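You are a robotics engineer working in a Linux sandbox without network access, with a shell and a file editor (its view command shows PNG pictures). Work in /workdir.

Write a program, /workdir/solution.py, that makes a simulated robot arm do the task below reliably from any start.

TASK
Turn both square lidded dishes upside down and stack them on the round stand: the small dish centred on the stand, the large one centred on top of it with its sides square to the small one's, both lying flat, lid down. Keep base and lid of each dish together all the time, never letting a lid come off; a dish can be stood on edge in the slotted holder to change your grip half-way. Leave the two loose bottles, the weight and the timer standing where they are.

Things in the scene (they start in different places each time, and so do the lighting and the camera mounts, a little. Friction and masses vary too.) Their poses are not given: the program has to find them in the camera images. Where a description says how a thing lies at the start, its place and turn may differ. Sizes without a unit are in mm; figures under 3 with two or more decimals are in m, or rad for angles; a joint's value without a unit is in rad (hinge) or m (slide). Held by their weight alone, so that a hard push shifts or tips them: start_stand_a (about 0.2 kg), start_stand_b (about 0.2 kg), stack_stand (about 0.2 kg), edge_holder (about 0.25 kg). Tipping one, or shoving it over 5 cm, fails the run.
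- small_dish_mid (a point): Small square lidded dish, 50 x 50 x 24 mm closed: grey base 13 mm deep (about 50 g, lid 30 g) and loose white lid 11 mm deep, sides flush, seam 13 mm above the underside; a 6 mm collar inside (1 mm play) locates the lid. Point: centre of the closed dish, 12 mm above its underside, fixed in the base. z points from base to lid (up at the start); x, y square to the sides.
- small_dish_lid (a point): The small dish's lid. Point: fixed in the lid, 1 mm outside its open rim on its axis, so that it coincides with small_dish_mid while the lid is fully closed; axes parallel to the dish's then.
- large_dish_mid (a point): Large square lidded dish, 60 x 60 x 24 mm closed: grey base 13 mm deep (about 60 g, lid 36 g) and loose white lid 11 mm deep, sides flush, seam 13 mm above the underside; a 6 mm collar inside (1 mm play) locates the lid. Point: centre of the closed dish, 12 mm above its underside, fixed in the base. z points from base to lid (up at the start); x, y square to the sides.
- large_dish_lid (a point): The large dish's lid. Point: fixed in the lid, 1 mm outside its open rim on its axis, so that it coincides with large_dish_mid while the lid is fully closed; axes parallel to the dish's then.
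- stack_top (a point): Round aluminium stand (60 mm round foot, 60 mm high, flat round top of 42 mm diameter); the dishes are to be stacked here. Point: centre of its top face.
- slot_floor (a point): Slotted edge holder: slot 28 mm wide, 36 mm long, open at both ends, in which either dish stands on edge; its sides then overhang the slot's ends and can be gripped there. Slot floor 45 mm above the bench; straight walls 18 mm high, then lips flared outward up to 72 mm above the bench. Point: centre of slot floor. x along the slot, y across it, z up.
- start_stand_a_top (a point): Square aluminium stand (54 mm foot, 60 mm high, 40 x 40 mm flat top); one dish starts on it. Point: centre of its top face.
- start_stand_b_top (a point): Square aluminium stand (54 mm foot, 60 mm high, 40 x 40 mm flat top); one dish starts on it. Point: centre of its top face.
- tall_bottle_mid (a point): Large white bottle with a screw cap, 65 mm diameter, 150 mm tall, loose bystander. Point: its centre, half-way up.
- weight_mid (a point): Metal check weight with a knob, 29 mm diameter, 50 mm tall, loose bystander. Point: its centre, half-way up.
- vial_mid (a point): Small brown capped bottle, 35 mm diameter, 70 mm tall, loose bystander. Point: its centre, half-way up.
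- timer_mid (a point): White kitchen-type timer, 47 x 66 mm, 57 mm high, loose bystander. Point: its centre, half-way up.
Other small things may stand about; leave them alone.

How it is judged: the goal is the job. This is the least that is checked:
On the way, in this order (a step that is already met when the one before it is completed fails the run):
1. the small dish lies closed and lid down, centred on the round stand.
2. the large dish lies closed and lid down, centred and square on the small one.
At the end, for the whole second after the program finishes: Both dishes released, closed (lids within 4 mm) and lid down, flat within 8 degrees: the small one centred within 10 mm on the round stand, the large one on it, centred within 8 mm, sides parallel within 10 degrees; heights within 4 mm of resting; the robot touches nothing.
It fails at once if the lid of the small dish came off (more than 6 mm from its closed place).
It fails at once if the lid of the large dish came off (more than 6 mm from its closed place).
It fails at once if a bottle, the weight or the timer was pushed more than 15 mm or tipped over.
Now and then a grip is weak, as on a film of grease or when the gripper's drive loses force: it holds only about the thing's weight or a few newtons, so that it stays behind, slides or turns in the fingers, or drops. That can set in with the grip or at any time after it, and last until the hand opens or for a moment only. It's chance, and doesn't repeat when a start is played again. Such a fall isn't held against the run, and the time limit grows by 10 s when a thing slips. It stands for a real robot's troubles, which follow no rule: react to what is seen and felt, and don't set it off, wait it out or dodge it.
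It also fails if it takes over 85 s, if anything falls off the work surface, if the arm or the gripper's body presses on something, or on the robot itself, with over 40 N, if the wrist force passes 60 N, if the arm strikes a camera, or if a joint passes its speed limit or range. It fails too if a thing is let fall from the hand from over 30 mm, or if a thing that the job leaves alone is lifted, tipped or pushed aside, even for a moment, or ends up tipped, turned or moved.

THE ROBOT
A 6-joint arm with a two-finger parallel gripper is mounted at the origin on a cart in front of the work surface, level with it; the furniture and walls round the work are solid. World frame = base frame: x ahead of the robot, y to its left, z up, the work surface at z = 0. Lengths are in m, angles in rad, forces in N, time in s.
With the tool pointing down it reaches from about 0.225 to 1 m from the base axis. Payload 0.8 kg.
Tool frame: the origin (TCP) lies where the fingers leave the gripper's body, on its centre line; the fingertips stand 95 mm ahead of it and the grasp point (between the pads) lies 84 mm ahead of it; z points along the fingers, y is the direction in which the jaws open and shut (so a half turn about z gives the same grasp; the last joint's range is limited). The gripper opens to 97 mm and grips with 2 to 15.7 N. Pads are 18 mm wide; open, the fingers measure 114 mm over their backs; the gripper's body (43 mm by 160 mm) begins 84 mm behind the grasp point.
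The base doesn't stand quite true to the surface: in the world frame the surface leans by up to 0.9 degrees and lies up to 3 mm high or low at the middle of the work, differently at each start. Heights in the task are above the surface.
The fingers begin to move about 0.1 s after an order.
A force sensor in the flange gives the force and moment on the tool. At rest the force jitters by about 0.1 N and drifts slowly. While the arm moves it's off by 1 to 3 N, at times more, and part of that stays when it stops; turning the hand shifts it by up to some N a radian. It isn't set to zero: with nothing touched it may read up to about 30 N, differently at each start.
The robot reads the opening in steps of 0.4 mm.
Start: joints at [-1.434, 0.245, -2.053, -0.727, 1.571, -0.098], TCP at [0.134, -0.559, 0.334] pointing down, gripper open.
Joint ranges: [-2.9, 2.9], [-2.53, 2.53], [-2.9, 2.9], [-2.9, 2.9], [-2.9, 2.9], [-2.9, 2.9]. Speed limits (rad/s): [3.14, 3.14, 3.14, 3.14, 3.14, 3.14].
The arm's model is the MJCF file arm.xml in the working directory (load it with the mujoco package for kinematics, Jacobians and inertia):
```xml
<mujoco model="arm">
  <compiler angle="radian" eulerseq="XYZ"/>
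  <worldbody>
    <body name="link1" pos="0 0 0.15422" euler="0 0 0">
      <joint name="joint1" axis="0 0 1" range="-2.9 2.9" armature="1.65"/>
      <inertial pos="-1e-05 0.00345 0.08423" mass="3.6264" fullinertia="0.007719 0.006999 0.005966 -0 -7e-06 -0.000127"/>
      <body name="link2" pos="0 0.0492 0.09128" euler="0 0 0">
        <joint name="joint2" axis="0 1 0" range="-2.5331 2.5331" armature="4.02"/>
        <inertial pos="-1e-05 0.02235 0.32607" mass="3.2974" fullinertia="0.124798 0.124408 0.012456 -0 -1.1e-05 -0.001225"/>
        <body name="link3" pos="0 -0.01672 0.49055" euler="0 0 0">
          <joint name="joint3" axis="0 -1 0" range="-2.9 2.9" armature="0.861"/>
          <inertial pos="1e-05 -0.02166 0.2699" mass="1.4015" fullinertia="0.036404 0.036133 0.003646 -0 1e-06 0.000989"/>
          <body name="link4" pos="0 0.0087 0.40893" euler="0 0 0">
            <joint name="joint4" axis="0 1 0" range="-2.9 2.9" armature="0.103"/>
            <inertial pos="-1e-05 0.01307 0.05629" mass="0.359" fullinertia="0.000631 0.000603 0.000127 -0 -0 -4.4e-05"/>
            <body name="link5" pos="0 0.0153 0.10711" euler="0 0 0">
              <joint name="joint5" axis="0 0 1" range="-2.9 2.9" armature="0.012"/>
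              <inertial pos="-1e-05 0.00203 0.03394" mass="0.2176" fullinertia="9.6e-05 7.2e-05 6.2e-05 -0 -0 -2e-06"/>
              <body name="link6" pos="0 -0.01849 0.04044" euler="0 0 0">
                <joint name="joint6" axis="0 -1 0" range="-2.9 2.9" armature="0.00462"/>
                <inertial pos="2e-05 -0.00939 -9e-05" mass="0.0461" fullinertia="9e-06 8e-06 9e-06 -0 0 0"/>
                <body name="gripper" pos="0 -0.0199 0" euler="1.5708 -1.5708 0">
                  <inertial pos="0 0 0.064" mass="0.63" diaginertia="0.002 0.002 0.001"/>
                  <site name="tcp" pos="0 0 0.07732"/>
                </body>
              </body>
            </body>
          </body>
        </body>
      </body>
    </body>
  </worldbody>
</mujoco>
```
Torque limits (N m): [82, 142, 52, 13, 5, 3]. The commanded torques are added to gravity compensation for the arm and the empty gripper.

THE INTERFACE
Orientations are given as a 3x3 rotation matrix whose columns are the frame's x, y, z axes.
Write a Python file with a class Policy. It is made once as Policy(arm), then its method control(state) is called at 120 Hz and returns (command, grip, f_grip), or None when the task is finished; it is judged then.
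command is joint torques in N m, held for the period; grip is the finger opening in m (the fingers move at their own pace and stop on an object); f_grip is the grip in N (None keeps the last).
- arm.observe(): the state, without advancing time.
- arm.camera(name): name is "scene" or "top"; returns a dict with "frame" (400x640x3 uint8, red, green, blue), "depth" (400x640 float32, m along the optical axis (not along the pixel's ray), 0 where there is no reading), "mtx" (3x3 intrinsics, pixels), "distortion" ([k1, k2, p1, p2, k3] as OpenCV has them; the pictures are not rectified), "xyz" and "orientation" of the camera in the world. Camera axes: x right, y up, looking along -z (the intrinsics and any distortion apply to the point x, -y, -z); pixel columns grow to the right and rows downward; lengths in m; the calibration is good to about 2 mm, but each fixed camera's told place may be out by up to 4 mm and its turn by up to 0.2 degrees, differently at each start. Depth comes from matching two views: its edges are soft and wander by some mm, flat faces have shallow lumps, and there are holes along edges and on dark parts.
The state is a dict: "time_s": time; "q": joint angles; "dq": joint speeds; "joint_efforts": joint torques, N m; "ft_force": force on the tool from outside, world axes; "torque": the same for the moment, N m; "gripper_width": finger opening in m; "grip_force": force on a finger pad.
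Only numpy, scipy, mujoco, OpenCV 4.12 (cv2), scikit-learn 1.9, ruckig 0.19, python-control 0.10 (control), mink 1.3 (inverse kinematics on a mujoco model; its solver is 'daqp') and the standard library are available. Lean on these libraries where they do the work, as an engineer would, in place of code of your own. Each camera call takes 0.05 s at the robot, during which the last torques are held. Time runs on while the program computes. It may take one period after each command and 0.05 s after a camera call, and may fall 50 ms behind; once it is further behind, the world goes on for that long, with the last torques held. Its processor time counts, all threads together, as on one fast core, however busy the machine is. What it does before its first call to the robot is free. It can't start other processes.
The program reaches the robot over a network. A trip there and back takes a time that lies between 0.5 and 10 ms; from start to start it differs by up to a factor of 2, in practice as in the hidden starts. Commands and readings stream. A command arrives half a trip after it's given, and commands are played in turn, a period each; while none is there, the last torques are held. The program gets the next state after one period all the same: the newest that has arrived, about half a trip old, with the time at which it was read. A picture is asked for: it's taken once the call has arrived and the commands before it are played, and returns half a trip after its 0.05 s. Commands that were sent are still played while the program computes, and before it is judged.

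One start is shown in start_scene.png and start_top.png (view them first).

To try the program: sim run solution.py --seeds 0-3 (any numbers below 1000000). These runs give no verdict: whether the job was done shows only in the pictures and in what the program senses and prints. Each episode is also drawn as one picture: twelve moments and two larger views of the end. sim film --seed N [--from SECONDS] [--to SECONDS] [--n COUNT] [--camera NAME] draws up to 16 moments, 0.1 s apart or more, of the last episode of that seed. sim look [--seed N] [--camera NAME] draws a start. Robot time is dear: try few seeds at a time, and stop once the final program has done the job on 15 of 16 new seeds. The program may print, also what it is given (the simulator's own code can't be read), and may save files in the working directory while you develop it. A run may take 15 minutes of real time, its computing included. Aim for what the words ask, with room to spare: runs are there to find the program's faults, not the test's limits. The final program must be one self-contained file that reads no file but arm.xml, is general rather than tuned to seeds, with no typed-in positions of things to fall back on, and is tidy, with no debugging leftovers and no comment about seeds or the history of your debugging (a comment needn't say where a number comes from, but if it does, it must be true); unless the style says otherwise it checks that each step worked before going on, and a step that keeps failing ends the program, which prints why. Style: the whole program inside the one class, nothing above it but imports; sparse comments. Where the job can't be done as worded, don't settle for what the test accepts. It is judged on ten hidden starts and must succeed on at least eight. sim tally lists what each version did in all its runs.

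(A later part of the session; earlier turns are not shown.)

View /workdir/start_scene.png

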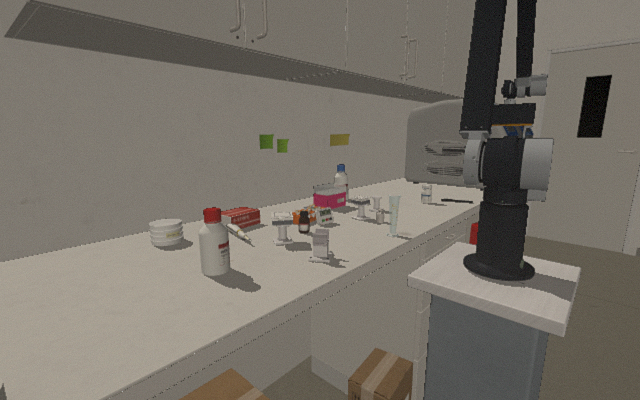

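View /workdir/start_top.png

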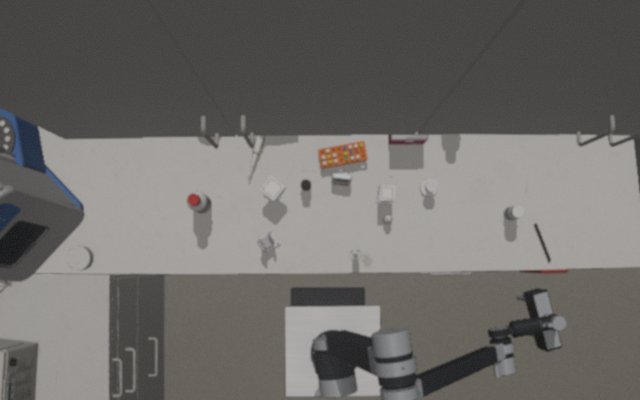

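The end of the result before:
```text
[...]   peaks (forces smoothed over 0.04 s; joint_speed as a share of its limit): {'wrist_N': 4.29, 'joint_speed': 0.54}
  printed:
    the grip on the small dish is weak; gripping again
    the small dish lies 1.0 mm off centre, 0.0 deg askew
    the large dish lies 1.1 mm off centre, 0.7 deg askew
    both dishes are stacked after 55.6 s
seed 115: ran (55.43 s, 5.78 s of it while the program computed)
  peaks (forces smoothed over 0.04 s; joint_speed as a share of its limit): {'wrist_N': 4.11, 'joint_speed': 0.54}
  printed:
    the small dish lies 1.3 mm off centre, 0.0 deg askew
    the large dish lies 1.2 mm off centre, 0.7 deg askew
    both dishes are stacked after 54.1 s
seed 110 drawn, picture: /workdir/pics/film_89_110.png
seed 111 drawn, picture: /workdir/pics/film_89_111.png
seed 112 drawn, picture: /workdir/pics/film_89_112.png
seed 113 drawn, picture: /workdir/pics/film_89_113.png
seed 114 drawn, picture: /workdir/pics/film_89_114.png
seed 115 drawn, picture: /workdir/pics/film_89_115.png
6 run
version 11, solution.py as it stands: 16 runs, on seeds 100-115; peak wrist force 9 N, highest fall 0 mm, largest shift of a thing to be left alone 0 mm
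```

```bash
cd /workdir; python - <<'E'
import cv2,glob,numpy as np
for k,name in ((0,'a.png'),(8,'b.png')):
    T=[]
    for s in range(100+k,108+k):
        im=cv2.imread(sorted(glob.glob(f'pics/film_*_{s}.png'))[-1])
        a=cv2.resize(im[845:985,130:490],None,fx=1.9,fy=1.9,interpolation=cv2.INTER_CUBIC)
        b=cv2.resize(im[850:990,740:1060],None,fx=1.9,fy=1.9,interpolation=cv2.INTER_CUBIC)
        t=np.hstack([a,b]);cv2.putText(t,str(s),(5,20),0,.7,(0,0,255),2);T.append(t)
    cv2.imwrite(name,np.vstack(T))
E
sim film --seed 110 --from 13 --to 41 --n 16
```

View /workdir/a.png

View /workdir/b.png

```text
picture: /workdir/pics/part_0_110.png
```

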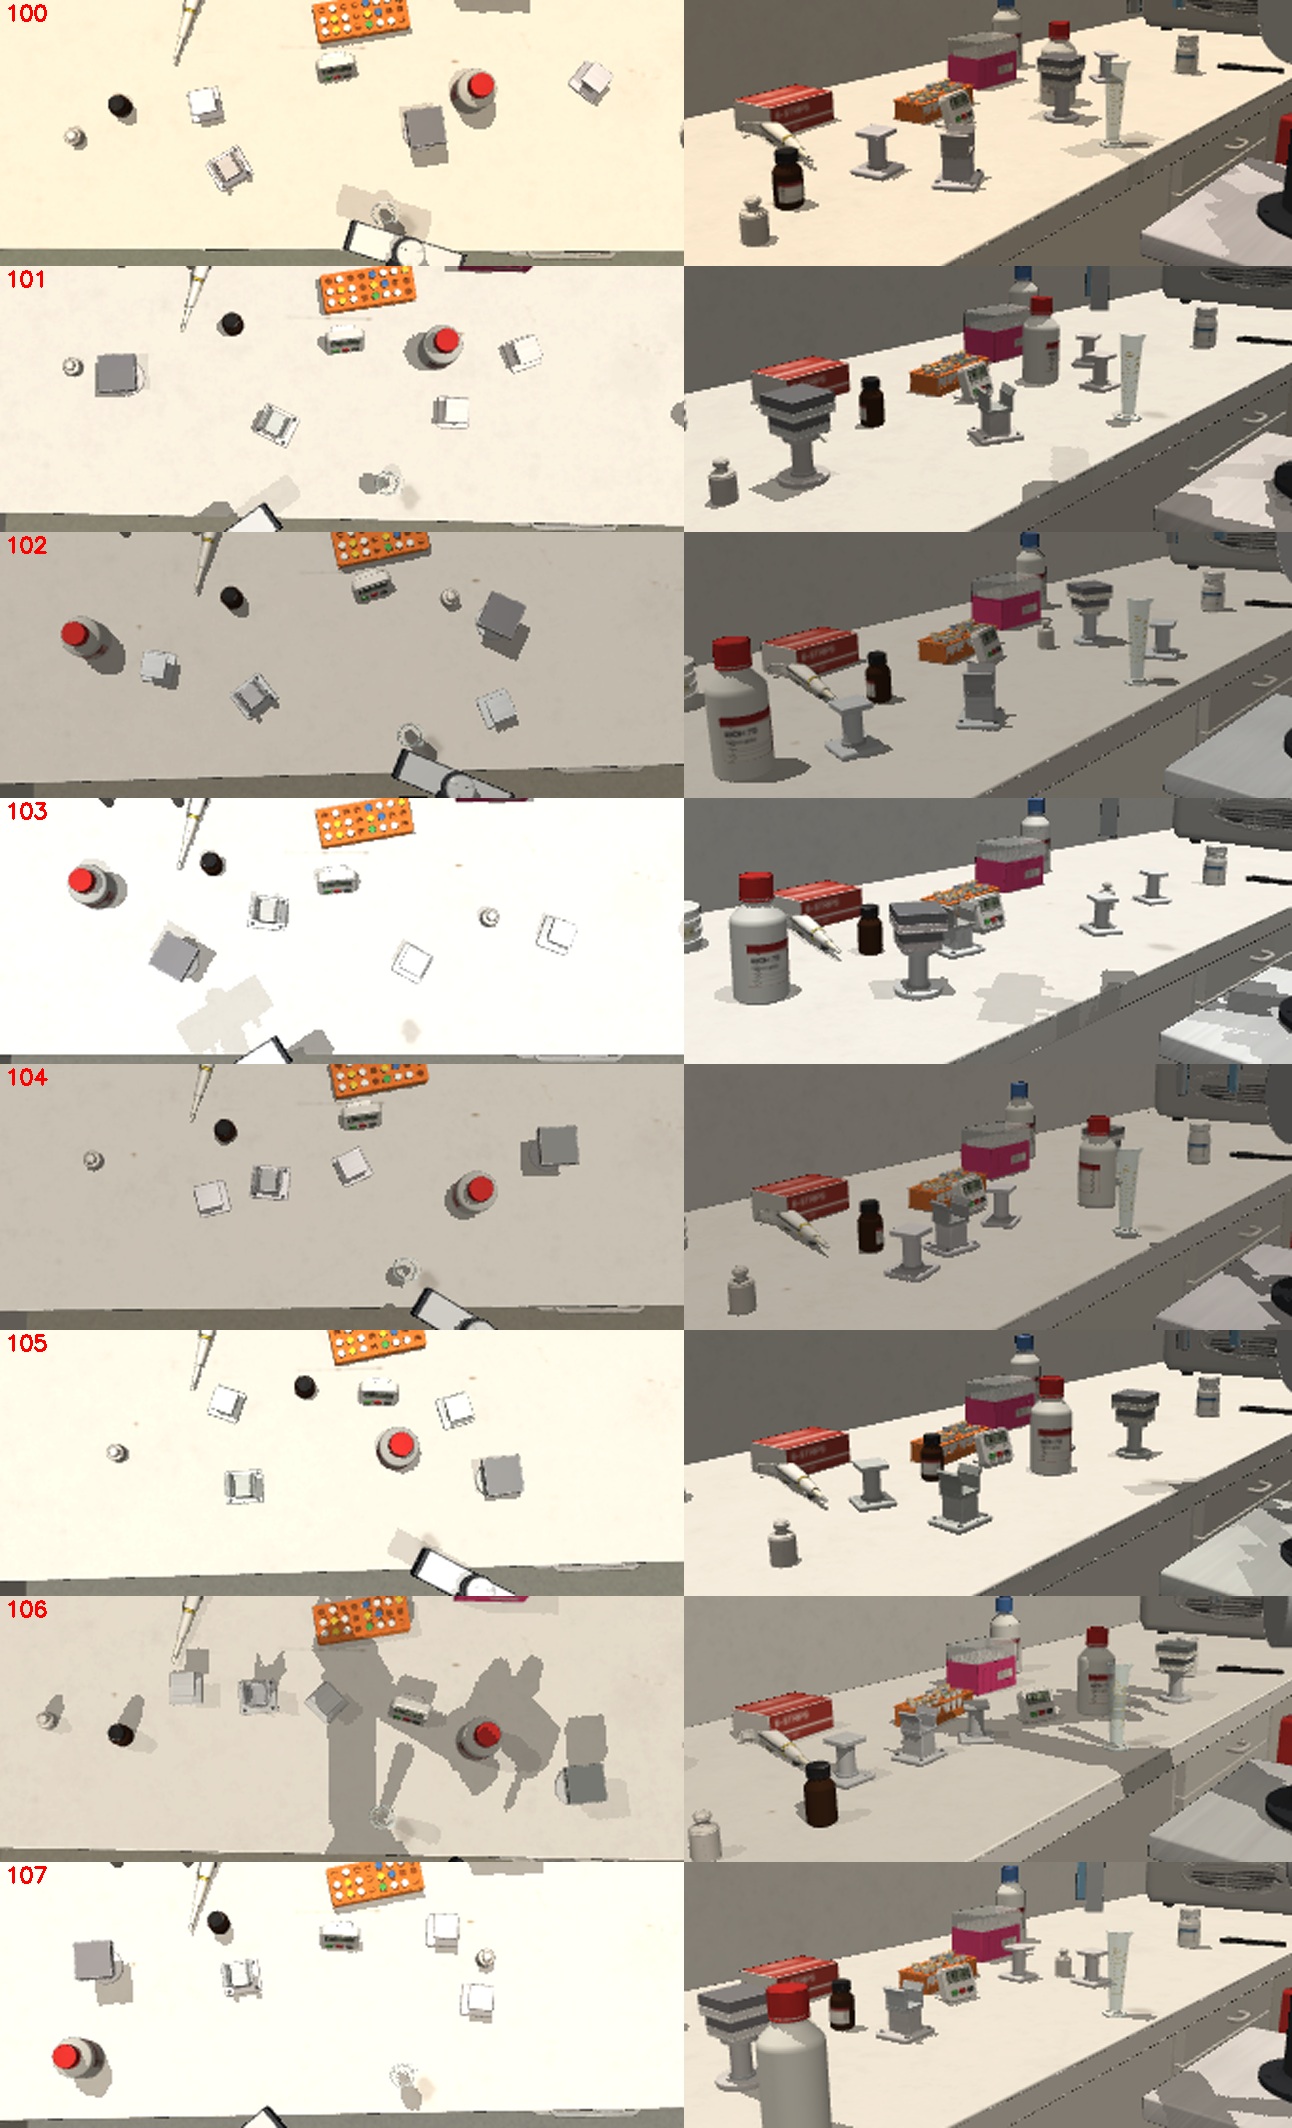

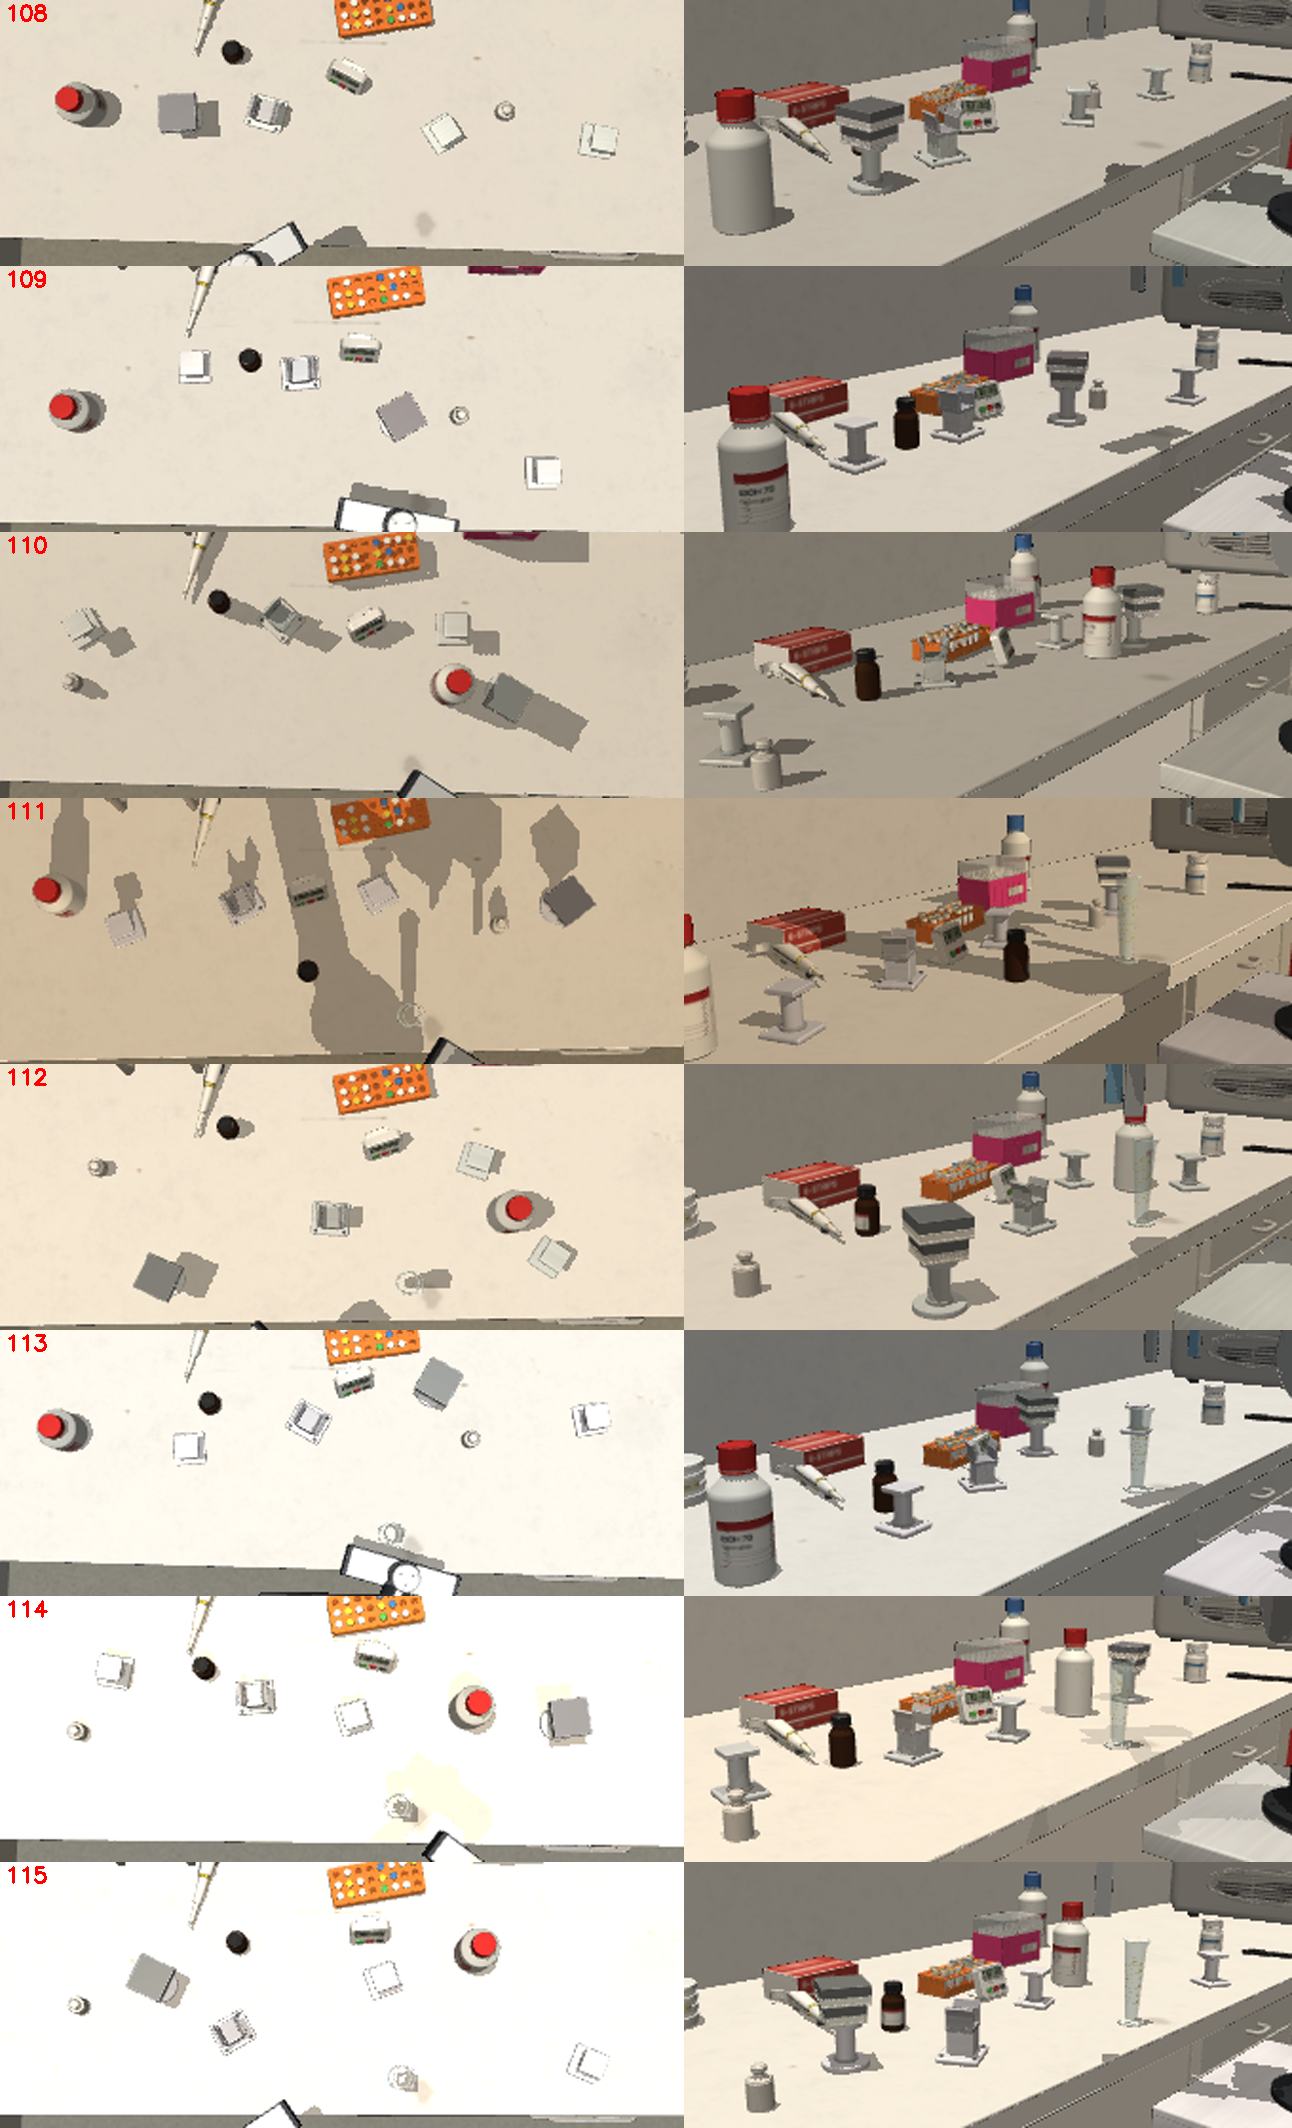

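```bash
cd /workdir; sim film --seed 110 --from 24 --to 65.8 --n 16 --camera top; python - <<'E'
import cv2,glob,os,numpy as np
f=max(glob.glob('pics/part_*_110.png'),key=os.path.getmtime);im=cv2.imread(f);print(f,im.shape)
e=cv2.imread('pics/film_89_110.png')
a=cv2.resize(e[905:965,365:440],None,fx=9,fy=9,interpolation=cv2.INTER_CUBIC);b=cv2.resize(e[865:925,945:1010],None,fx=9,fy=9,interpolation=cv2.INTER_CUBIC)
cv2.imwrite('a.png',np.hstack([a,b]));cv2.imwrite('b.png',im)
E
```

View /workdir/a.png

View /workdir/b.png

```text
picture: /workdir/pics/part_1_110.png
pics/part_1_110.png (900, 1200, 3)
```

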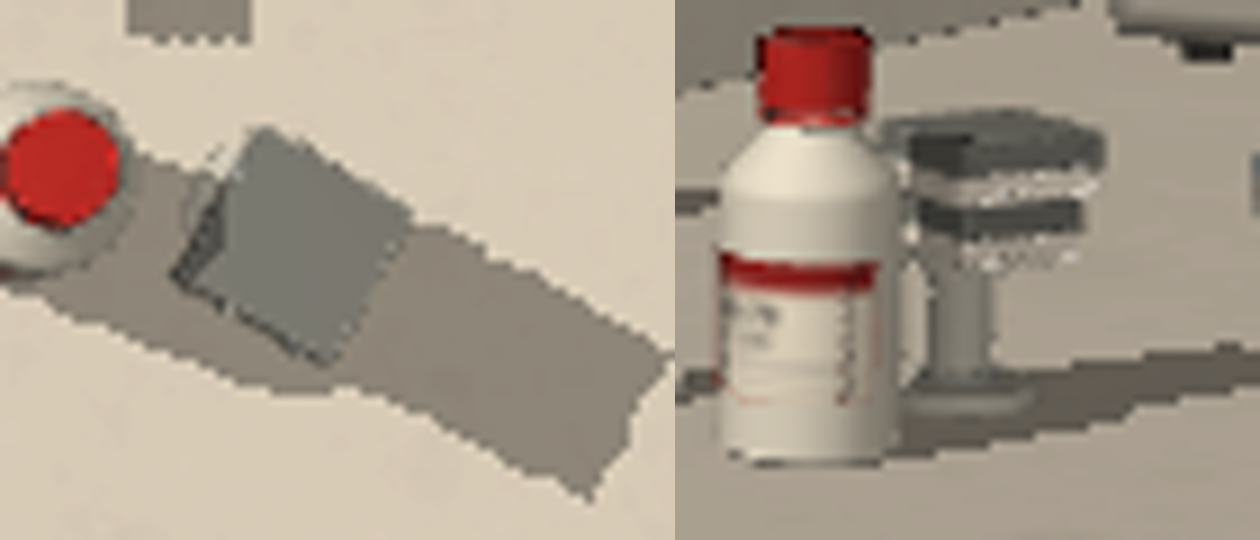

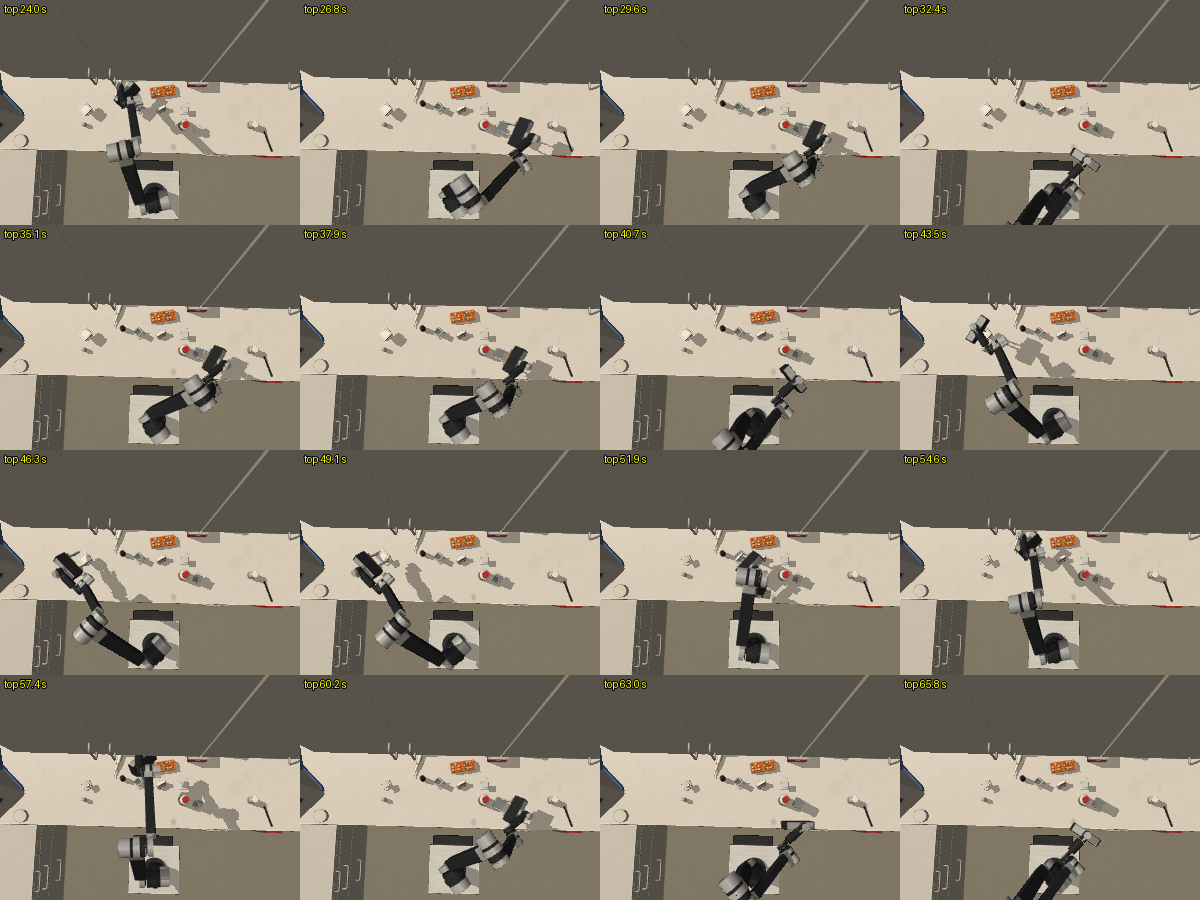

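```bash
cd /workdir; cat parts/*.py dev_tail.py > dev.py; sim run dev.py --seeds 110; cat lib.py fd.py t21.py
```

```text
seed 110: ran (65.68 s, 5.3 s of it while the program computed)
  peaks (forces smoothed over 0.04 s; joint_speed as a share of its limit): {'wrist_N': 2.86, 'joint_speed': 0.54}
  printed:
    11.6 lid 0.66
    15.4 weigh 1.41 15.7 None
    18.4 carried 15.69
    20.5 down 0.08 None
    23.9 weigh 1.3 15.7 None
    26.5 carried 15.7
    28.8 down 1.45 None
    the small dish lies 8.4 mm off centre, 0.0 deg askew
    35.4 weigh 1.2 15.5 None
    36.5 carried 15.5
    38.5 down 0.1 None
    the small dish lies 2.2 mm off centre, 0.0 deg askew
    44.1 lid 0.15
    47.8 weigh 0.78 15.7 None
    50.1 carried 15.69
    52.2 down -0.16 None
    55.6 weigh 1.06 15.7 None
    58.2 carried 15.69
    60.6 down -1.19 None
    the large dish lies 1.1 mm off centre, 0.9 deg askew
    both dishes are stacked after 64.1 s
    tag 0.2829
seed 110 drawn, picture: /workdir/pics/film_90_110.png
1 run
from v import *
import time
from scipy.spatial.transform import Rotation
np.set_printoptions(precision=2,suppress=True,linewidth=200)
def make(n=99):
    ps=sorted(glob.glob('parts/*.py'))[:n]
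    src=''.join(open(p).read() for p in ps)
    if 'def job' not in src: src+='    def job(self): yield\n'
    g={};exec(src,g);return g['Policy'](None)
CS=sorted(glob.glob('data/c_*'))
def load(P,f):
    d=pickle.load(open(f,'rb'))
    V={}
    for k,n in((1,'top'),(2,'scene')):
        c=P.calibrate([(x[k],x[0]) for x in d['cal']]);V[n]=P.shifted(d[n],c)
    return d,V
ALL=CS+sorted(glob.glob('data/s_*'))+sorted(glob.glob('data/u_*'))
def prep(P,f):
    d=pickle.load(open(f,'rb'))
    if 'u_' in f: U=d
    elif 'cal' in d: U=({n:d[n] for n in('top','scene')},{n:[(x[k],x[0]) for x in d['cal']] for k,n in((1,'top'),(2,'scene'))},d['log'][0][0]['q'])
    else: P.calibrate=lambda s:np.zeros(6);U=(d if d.pop('q') is not None else 0,{'top':0,'scene':0},np.array([-1.434,0.245,-2.053,-0.727,1.571,-0.098]))
    P.understand(*U);return {n:P.shifted(U[0][n],P.corrections[n]) for n in U[0]}
def tile(P,V,k,n,pose,px=160):
    uv=[P.project(V[n],s) for s in [x@Rotation.from_rotvec([0,0,pose[2]]).as_matrix().T@P.bench_tilt.T+P.on_bench(pose) for x in P.shape(k)]];c=np.vstack([u.reshape(-1,2) for u in uv]);w=18 if n=='top' else 24
    c=((c.max(0)+c.min(0))/2-w).astype(int);z=px/2/w;im=V[n]['frame'][c[1]:c[1]+2*w,c[0]:c[0]+2*w]
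    if n=='top':im=((im/np.percentile(im.reshape(-1,3),70,axis=0)-1)*1.6+.8).clip(0,1)*255
    im=cv2.resize(im.astype('u1'),(px,px),interpolation=cv2.INTER_CUBIC)
    for i,u in enumerate(uv):
        if i in ((4,) if k in P.SIDE else (3,) if k=='round' else (8,10)):cv2.polylines(im,[np.int32(((u[1]-c+.5)*z-.5)*16)],1,(255,0,0),1,16,4)
    return im
from lib import *
import sys
P=make();tag=sys.argv[1];V=prep(P,'data/u_%s.pkl'%tag);d=pickle.load(open('data/r_%s.pkl'%tag,'rb'));M=[dict(m,frame=m['frame'].astype('f4')) for m in d['M']];print(d['things'])
fig,a=plt.subplots(3,len(M)//2+1,figsize=(5*(len(M)//2+1),15),squeeze=False);p=P.on_bench(P.things[sys.argv[2] if sys.argv[2:] else 'round'],.07)
for j,(t,s) in enumerate([(V['top'],V['scene'])]+[(P.shifted(t,d['cor']['top']),P.shifted(s,d['cor']['scene'])) for t,s in zip(M[::2],M[1::2])]):
    for k,(v,im) in enumerate(((t,t['frame']/255),(t,P.height_map(t)[0]),(s,s['frame']/255))):
        u=P.project(v,p);a[k,j].imshow(im,vmin=0,vmax=.11,cmap='turbo');a[k,j].plot(*u,'r+');a[k,j].set_xlim(u[0]-45,u[0]+45);a[k,j].set_ylim(u[1]+45,u[1]-45)
plt.tight_layout();plt.savefig('a.png',dpi=70)
from lib import *
from multiprocessing import Pool
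import sys
PS=[(p[0],p[3],p[4]) for p in pickle.load(open('data/pseudo.pkl','rb'))];US=sorted(glob.glob('data/u_*'),key=os.path.getmtime)
def work(i):
    P=make()
    if i<len(PS):
        V,P.plane,P.bench_tilt=PS[i];key=i
    else:
        f=P.find_things;P.find_things=lambda *a:dict.fromkeys(P.LOOKS,np.zeros(5));P.map_obstacles=lambda *a:0;key=US[i-len(PS)];V=prep(P,key);P.find_things=f
    t=time.time()
    try:T=P.find_things((V['top'],V['scene']),*P.height_map(V['top']))
    except P.Failure as e:print(key,e);return key,None,None,0
    t=time.time()-t
    return key,T,np.hstack([tile(P,V,k,n,T[k]) for n in('top','scene') for k in T]),t
if __name__=='__main__':
    R=[r for r in Pool(4).map(work,range(len(PS)+len(US))) if r[1]];pickle.dump({r[0]:r[1] for r in R},open('data/ref_%s.pkl'%sys.argv[1],'wb'));print('t',np.mean([r[3] for r in R]),max(r[3] for r in R))
    if sys.argv[2:]:
        A=pickle.load(open('data/ref_%s.pkl'%sys.argv[2],'rb'));D=[];R=[r for r in R if r[0] in A]
        for key,T,im,t in R:
            d=[]
            for k in T:
                per=180 if k=='holder' else 90;d+=[np.linalg.norm(T[k][:2]-A[key][k][:2])*1e3]+([] if k=='round' else [abs((np.degrees(T[k][2]-A[key][k][2])+per/2)%per-per/2)/2])
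            D.append(d)
        D=np.array(D);print(np.median(D,0));o=np.argsort(-D.max(1))[:8]
        for i in o:print(R[i][0],D[i])
        cv2.imwrite('a.png',np.vstack([R[i][2] for i in o])[...,::-1])
```

```bash
cd /workdir; cat > t23.py <<'E'
from lib import *
P=make();tag='0.2829';V=prep(P,'data/u_%s.pkl'%tag);d=pickle.load(open('data/r_%s.pkl'%tag,'rb'));M=[dict(m,frame=m['frame'].astype('f4')) for m in d['M']];print({k:v*[1e3,1e3,57.3,1,1,1][:len(v)] for k,v in P.things.items()})
S=[(V['top'],V['scene'])]+[(P.shifted(t,d['cor']['top']),P.shifted(s,d['cor']['scene'])) for t,s in zip(M[::2],M[1::2])][:3]
fig,a=plt.subplots(3,4,figsize=(20,15));R=P.things['round'];p=P.on_bench(R,.05)
h=P.height_map(V['top']);tint=V['top']['frame']/np.median(V['top']['frame'][h[1]&(abs(h[0])<.01)],axis=0);pl=P.pale_blobs(V['top'],*h,tint);print(pl[0]*1e3,pl[1]*1e3)
for j,(t,s) in enumerate(S):
    pose=None
    if j:
        P.stack_height=.06+.024*(j==3);P.step_back=lambda:iter(());P.snapshot=lambda n,c:dict(M[2*j-2+(n=='scene')])
        try:next(P.find_dish('small' if j<3 else 'large'))
        except StopIteration as e:pose=e.value[1];print(j,pose*[1e3,1e3,57.3,1,1])
    for k,(v,im) in enumerate(((t,t['frame']/255),(t,P.height_map(t)[0]),(s,s['frame']/255))):
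        u=P.project(v,p);a[k,j].imshow(im,vmin=0,vmax=.11,cmap='turbo');a[k,j].set_xlim(u[0]-28,u[0]+28);a[k,j].set_ylim(u[1]+28,u[1]-28)
        for sol in [P.shape('round')[i] for i in ((0,2,3) if j==0 else (0,))]:
            w=P.project(v,sol[1]@P.bench_tilt.T+P.on_bench(R));a[k,j].plot(*np.r_[w,w[:1]].T,'r',lw=1)
        if j:
            sol=P.shape('small' if j<3 else 'large',P.stack_height)[1][1]@Rotation.from_rotvec([0,0,pose[2]]).as_matrix().T;w=P.project(v,sol@P.bench_tilt.T+P.on_bench(pose));a[k,j].plot(*np.r_[w,w[:1]].T,'m',lw=1)
plt.tight_layout();plt.savefig('a.png',dpi=75)
E
OMP_NUM_THREADS=1 python t23.py
```

View /workdir/a.png

```text
{'small': array([ 538.37, -180.52,   77.41,   -0.74,   -0.65,    0.25]), 'large': array([526.07, 446.69,  47.38,  -0.35,  -0.99,  -0.22]), 'round': array([ 417.38, -261.26,    5.31,   -0.04,   -0.78]), 'holder': array([548.9 , 112.16, 139.21,  -0.36,  -1.09])}
[[ 541.14  -31.02]
 [ 522.88  444.34]
 [ 549.18  114.46]
 [ 534.29 -177.27]
 [ 429.6   465.69]
 [ 453.33 -607.99]
 [ 423.32 -268.37]] [[ 49.09  41.68 192.26]
 [ 83.27  57.27  20.04]
 [ 46.29  38.64  42.49]
 [ 78.33  42.13  21.77]
 [ 28.19  22.27  16.11]
 [ 83.48  40.47  27.27]
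 [ 52.25  31.88  23.94]]
1 [ 424.74 -265.41   60.97    0.02   -0.91]
2 [ 418.98 -263.05   63.24    0.12   -0.38]
3 [ 418.47 -263.5    61.35    0.08   -0.19]
```

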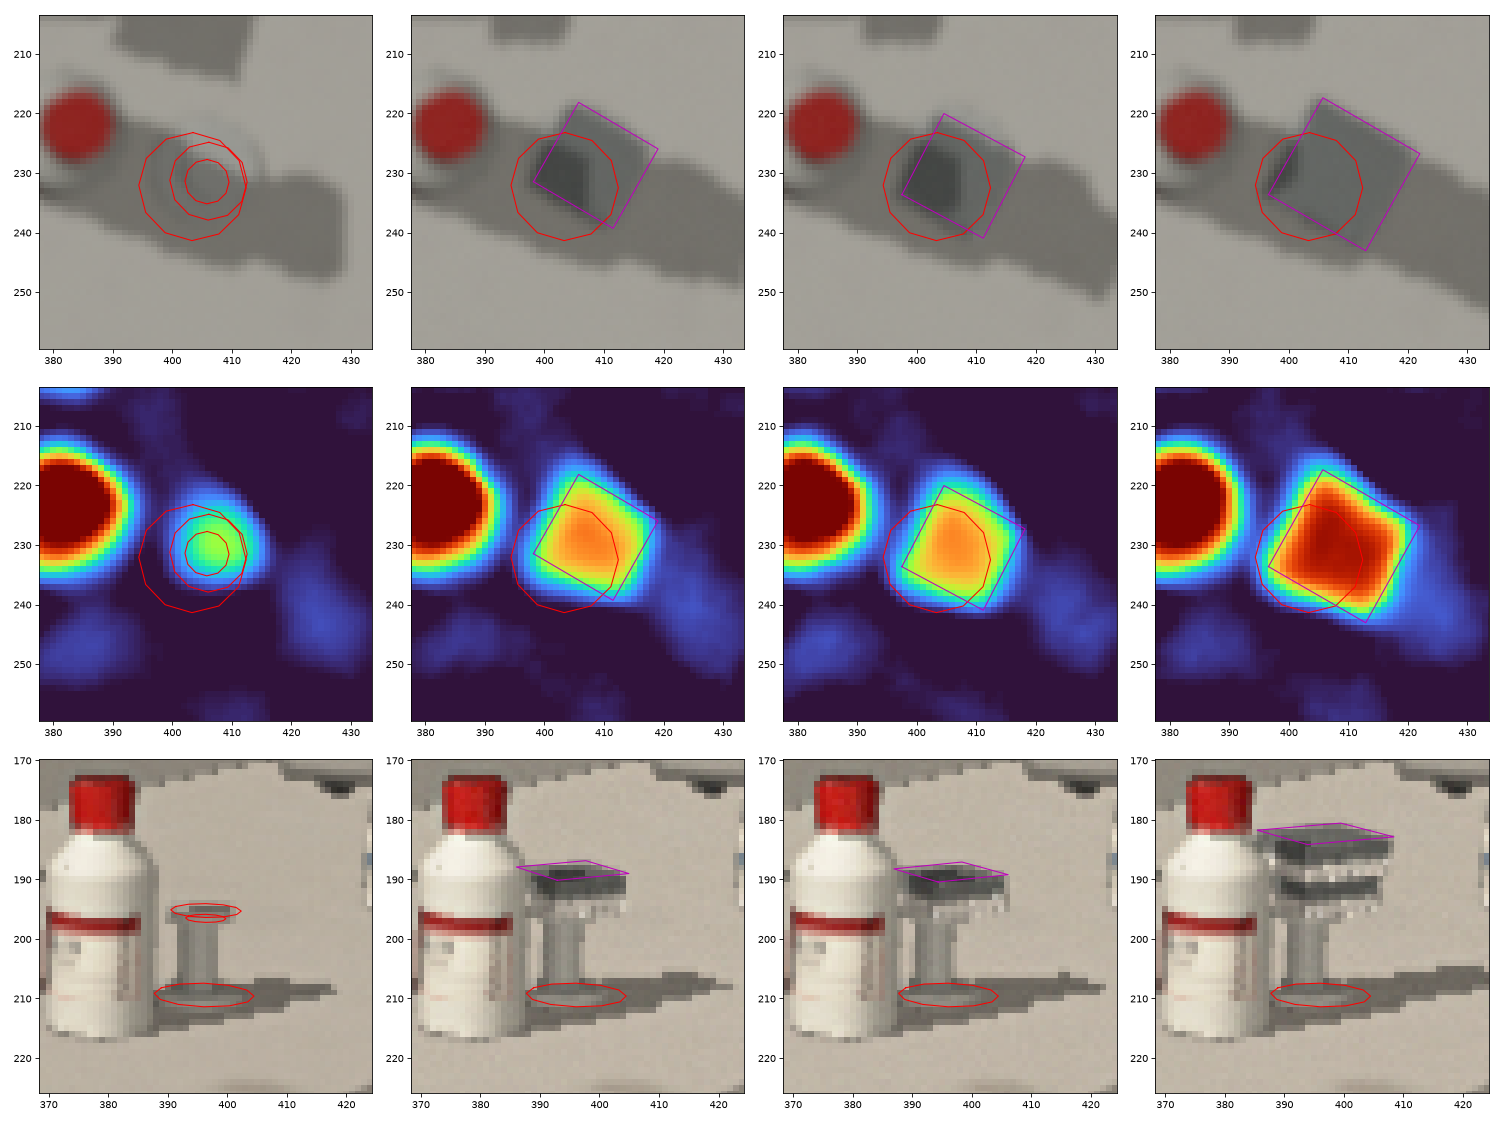

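```bash
cd /workdir; python - <<'E'
import cv2,glob,numpy as np
side={100:(1062,85),101:(800,432),102:(1089,610),103:(919,947),104:(1103,1152),105:(1136,1420),106:(1178,1668),107:(738,2035),108:(870,142),109:(1068,385),110:(1138,615),111:(1113,884),112:(939,1258),113:(1038,1422),114:(1127,1670),115:(843,2020)}
top={100:(424,128),101:(118,374),102:(502,616),103:(176,954),104:(556,1145),105:(500,1476),106:(585,1783),107:(96,1960),108:(178,113),109:(402,415),110:(508,697),111:(568,903),112:(160,1277),113:(438,1384),114:(568,1717),115:(155,1978)}
for D,name in((side,'a.png'),(top,'b.png')):
  T=[]
  for s,(x,y) in D.items():
    im=cv2.imread(sorted(glob.glob(f'pics/film_*_{s}.png'))[0])
    cx,cy=(740+(x-684)/1.9,850+y%266/1.9) if D is side else (130+x/1.9,845+y%266/1.9)
    w=(34 if x<950 else 24) if D is side else 22
    t=cv2.resize(im[int(cy-w):int(cy+w),int(cx-w):int(cx+w)],(400,400),interpolation=cv2.INTER_CUBIC);cv2.putText(t,str(s),(5,22),0,.8,(0,0,255),2);T.append(t)
  cv2.imwrite(name,np.vstack([np.hstack(T[i:i+4]) for i in range(0,16,4)]))
E
```

View /workdir/a.png

View /workdir/b.png

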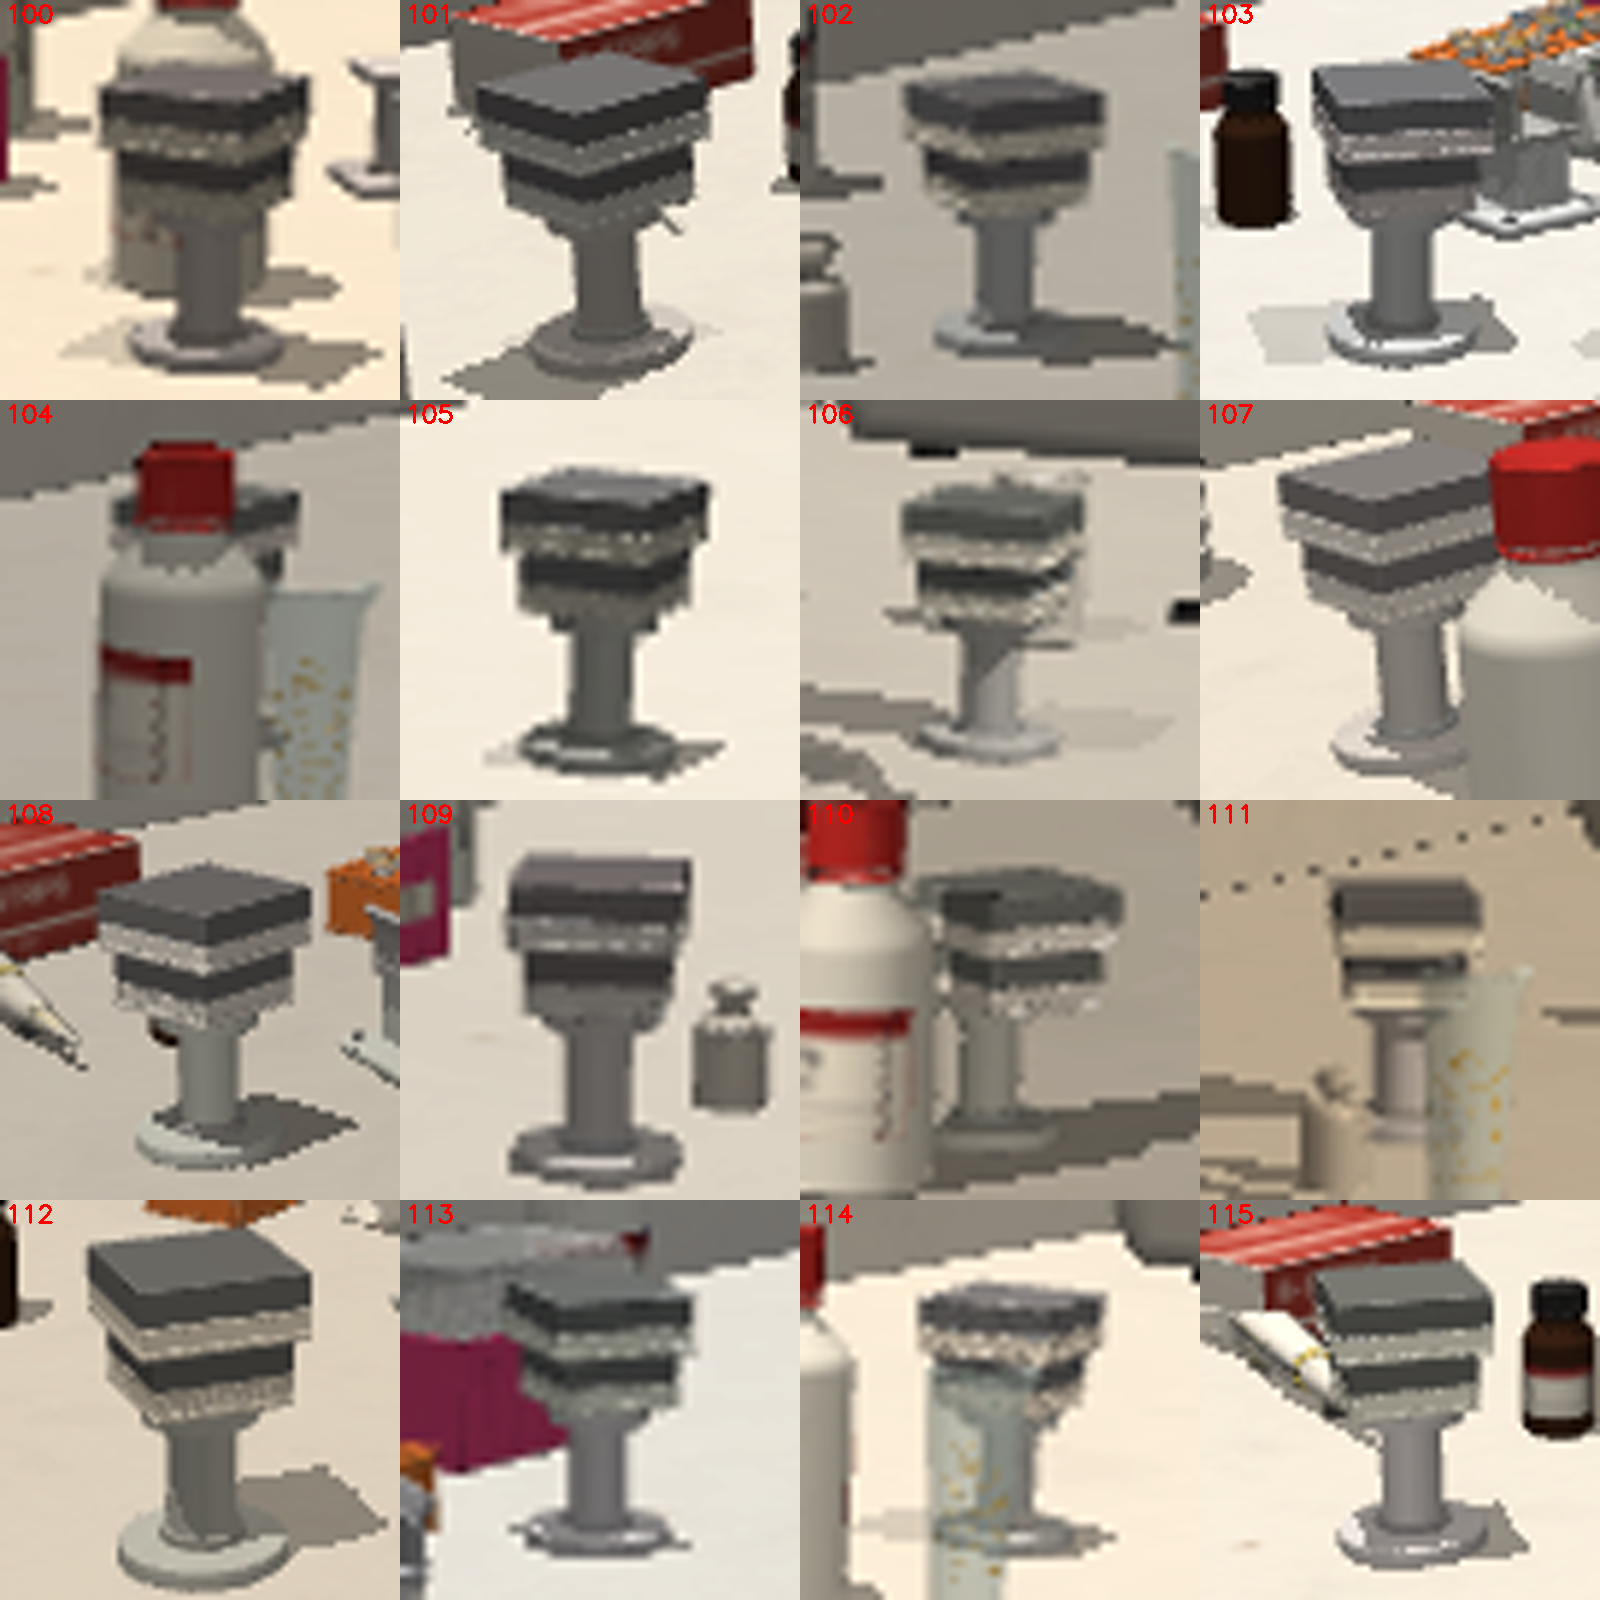

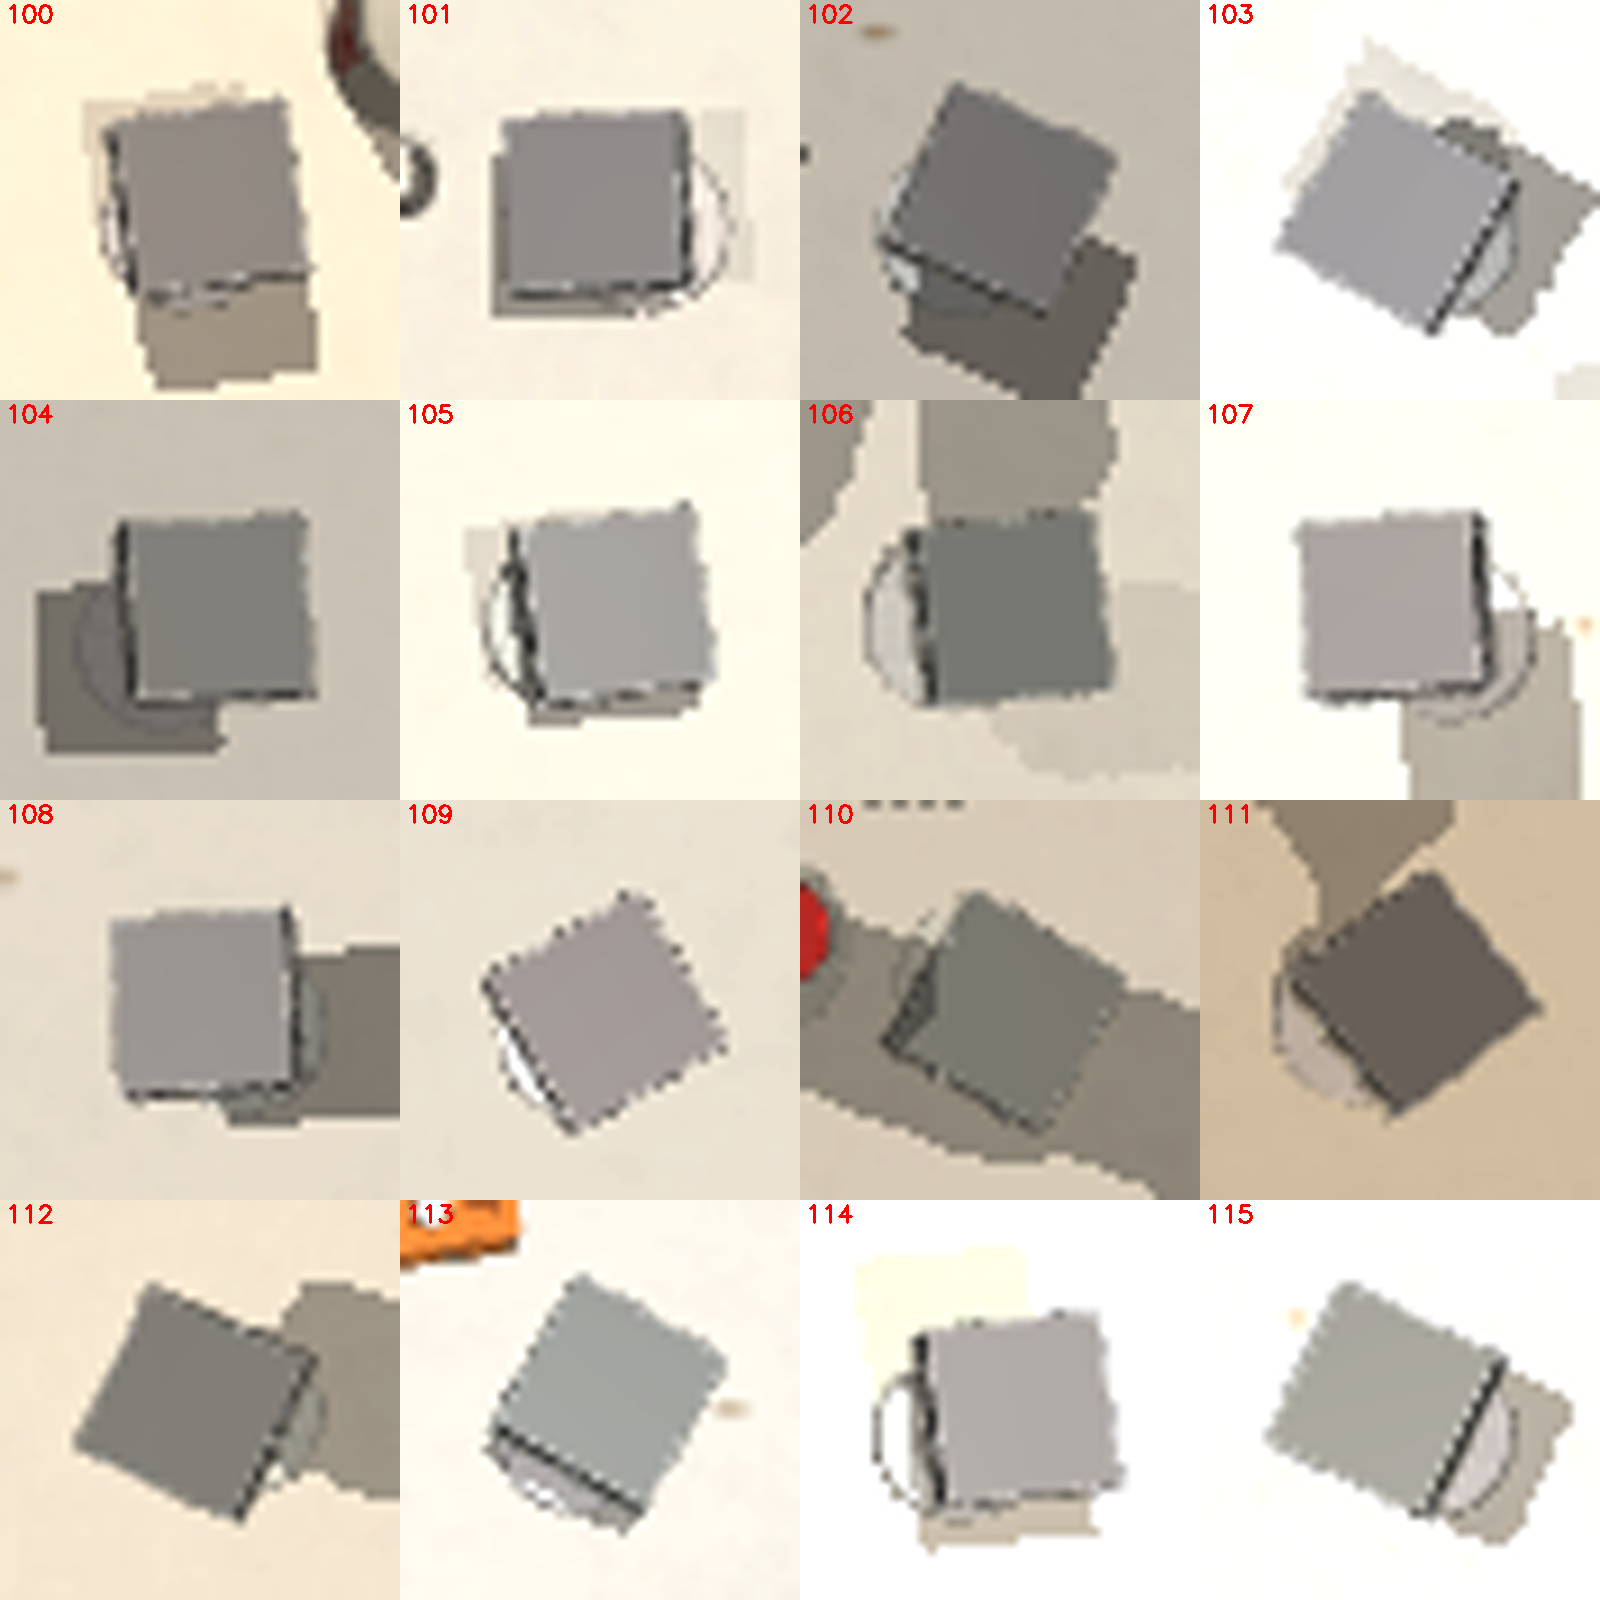

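```bash
cd /workdir; sim tally | tail -4; head -16 solution.py; grep -n "open(\|print(" solution.py; grep -n "^[^ ]" solution.py | tail -2
```

```text
version 9, dev.py: 4 runs, on seeds 60-63; peak wrist force 31 N, highest fall 101 mm, largest shift of a thing to be left alone 2 mm
version 10, dev.py: 3 runs, on seeds 23,64-65; peak wrist force 5 N, highest fall 0 mm, largest shift of a thing to be left alone 0 mm
version 11, solution.py as it stands: 16 runs, on seeds 100-115; peak wrist force 9 N, highest fall 0 mm, largest shift of a thing to be left alone 0 mm
version 12, dev.py: 1 runs, on seeds 110; peak wrist force 3 N, highest fall 0 mm, largest shift of a thing to be left alone 0 mm
import itertools

import cv2
import mujoco
import numpy as np
import ruckig
from scipy import ndimage
from scipy.interpolate import CubicSpline
from scipy.optimize import least_squares, linear_sum_assignment, minimize
from scipy.spatial import cKDTree
from scipy.spatial.distance import cdist
from scipy.spatial.transform import Rotation


class Policy:
    """Turns each dish over in two quarter turns, with a new grip in the edge holder."""
70:            print(f"stopped at {state['time_s']:.1f} s: {why}")
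861:            print(f"the grip on the {kind} dish is weak; gripping again")
893:            print(f"the {kind} dish met the holder's lip; trying beside it")
921:            print(f"the {kind} dish has slipped from the fingers")
923:            print(f"putting the {kind} dish back")
971:                print(f"the {kind} dish lies {1e3 * offset:.1f} mm off centre, {np.degrees(abs(twist)):.1f} deg askew")
994:        print(f"both dishes are stacked after {self.state['time_s']:.1f} s")
12:from scipy.spatial.transform import Rotation
15:class Policy:
```

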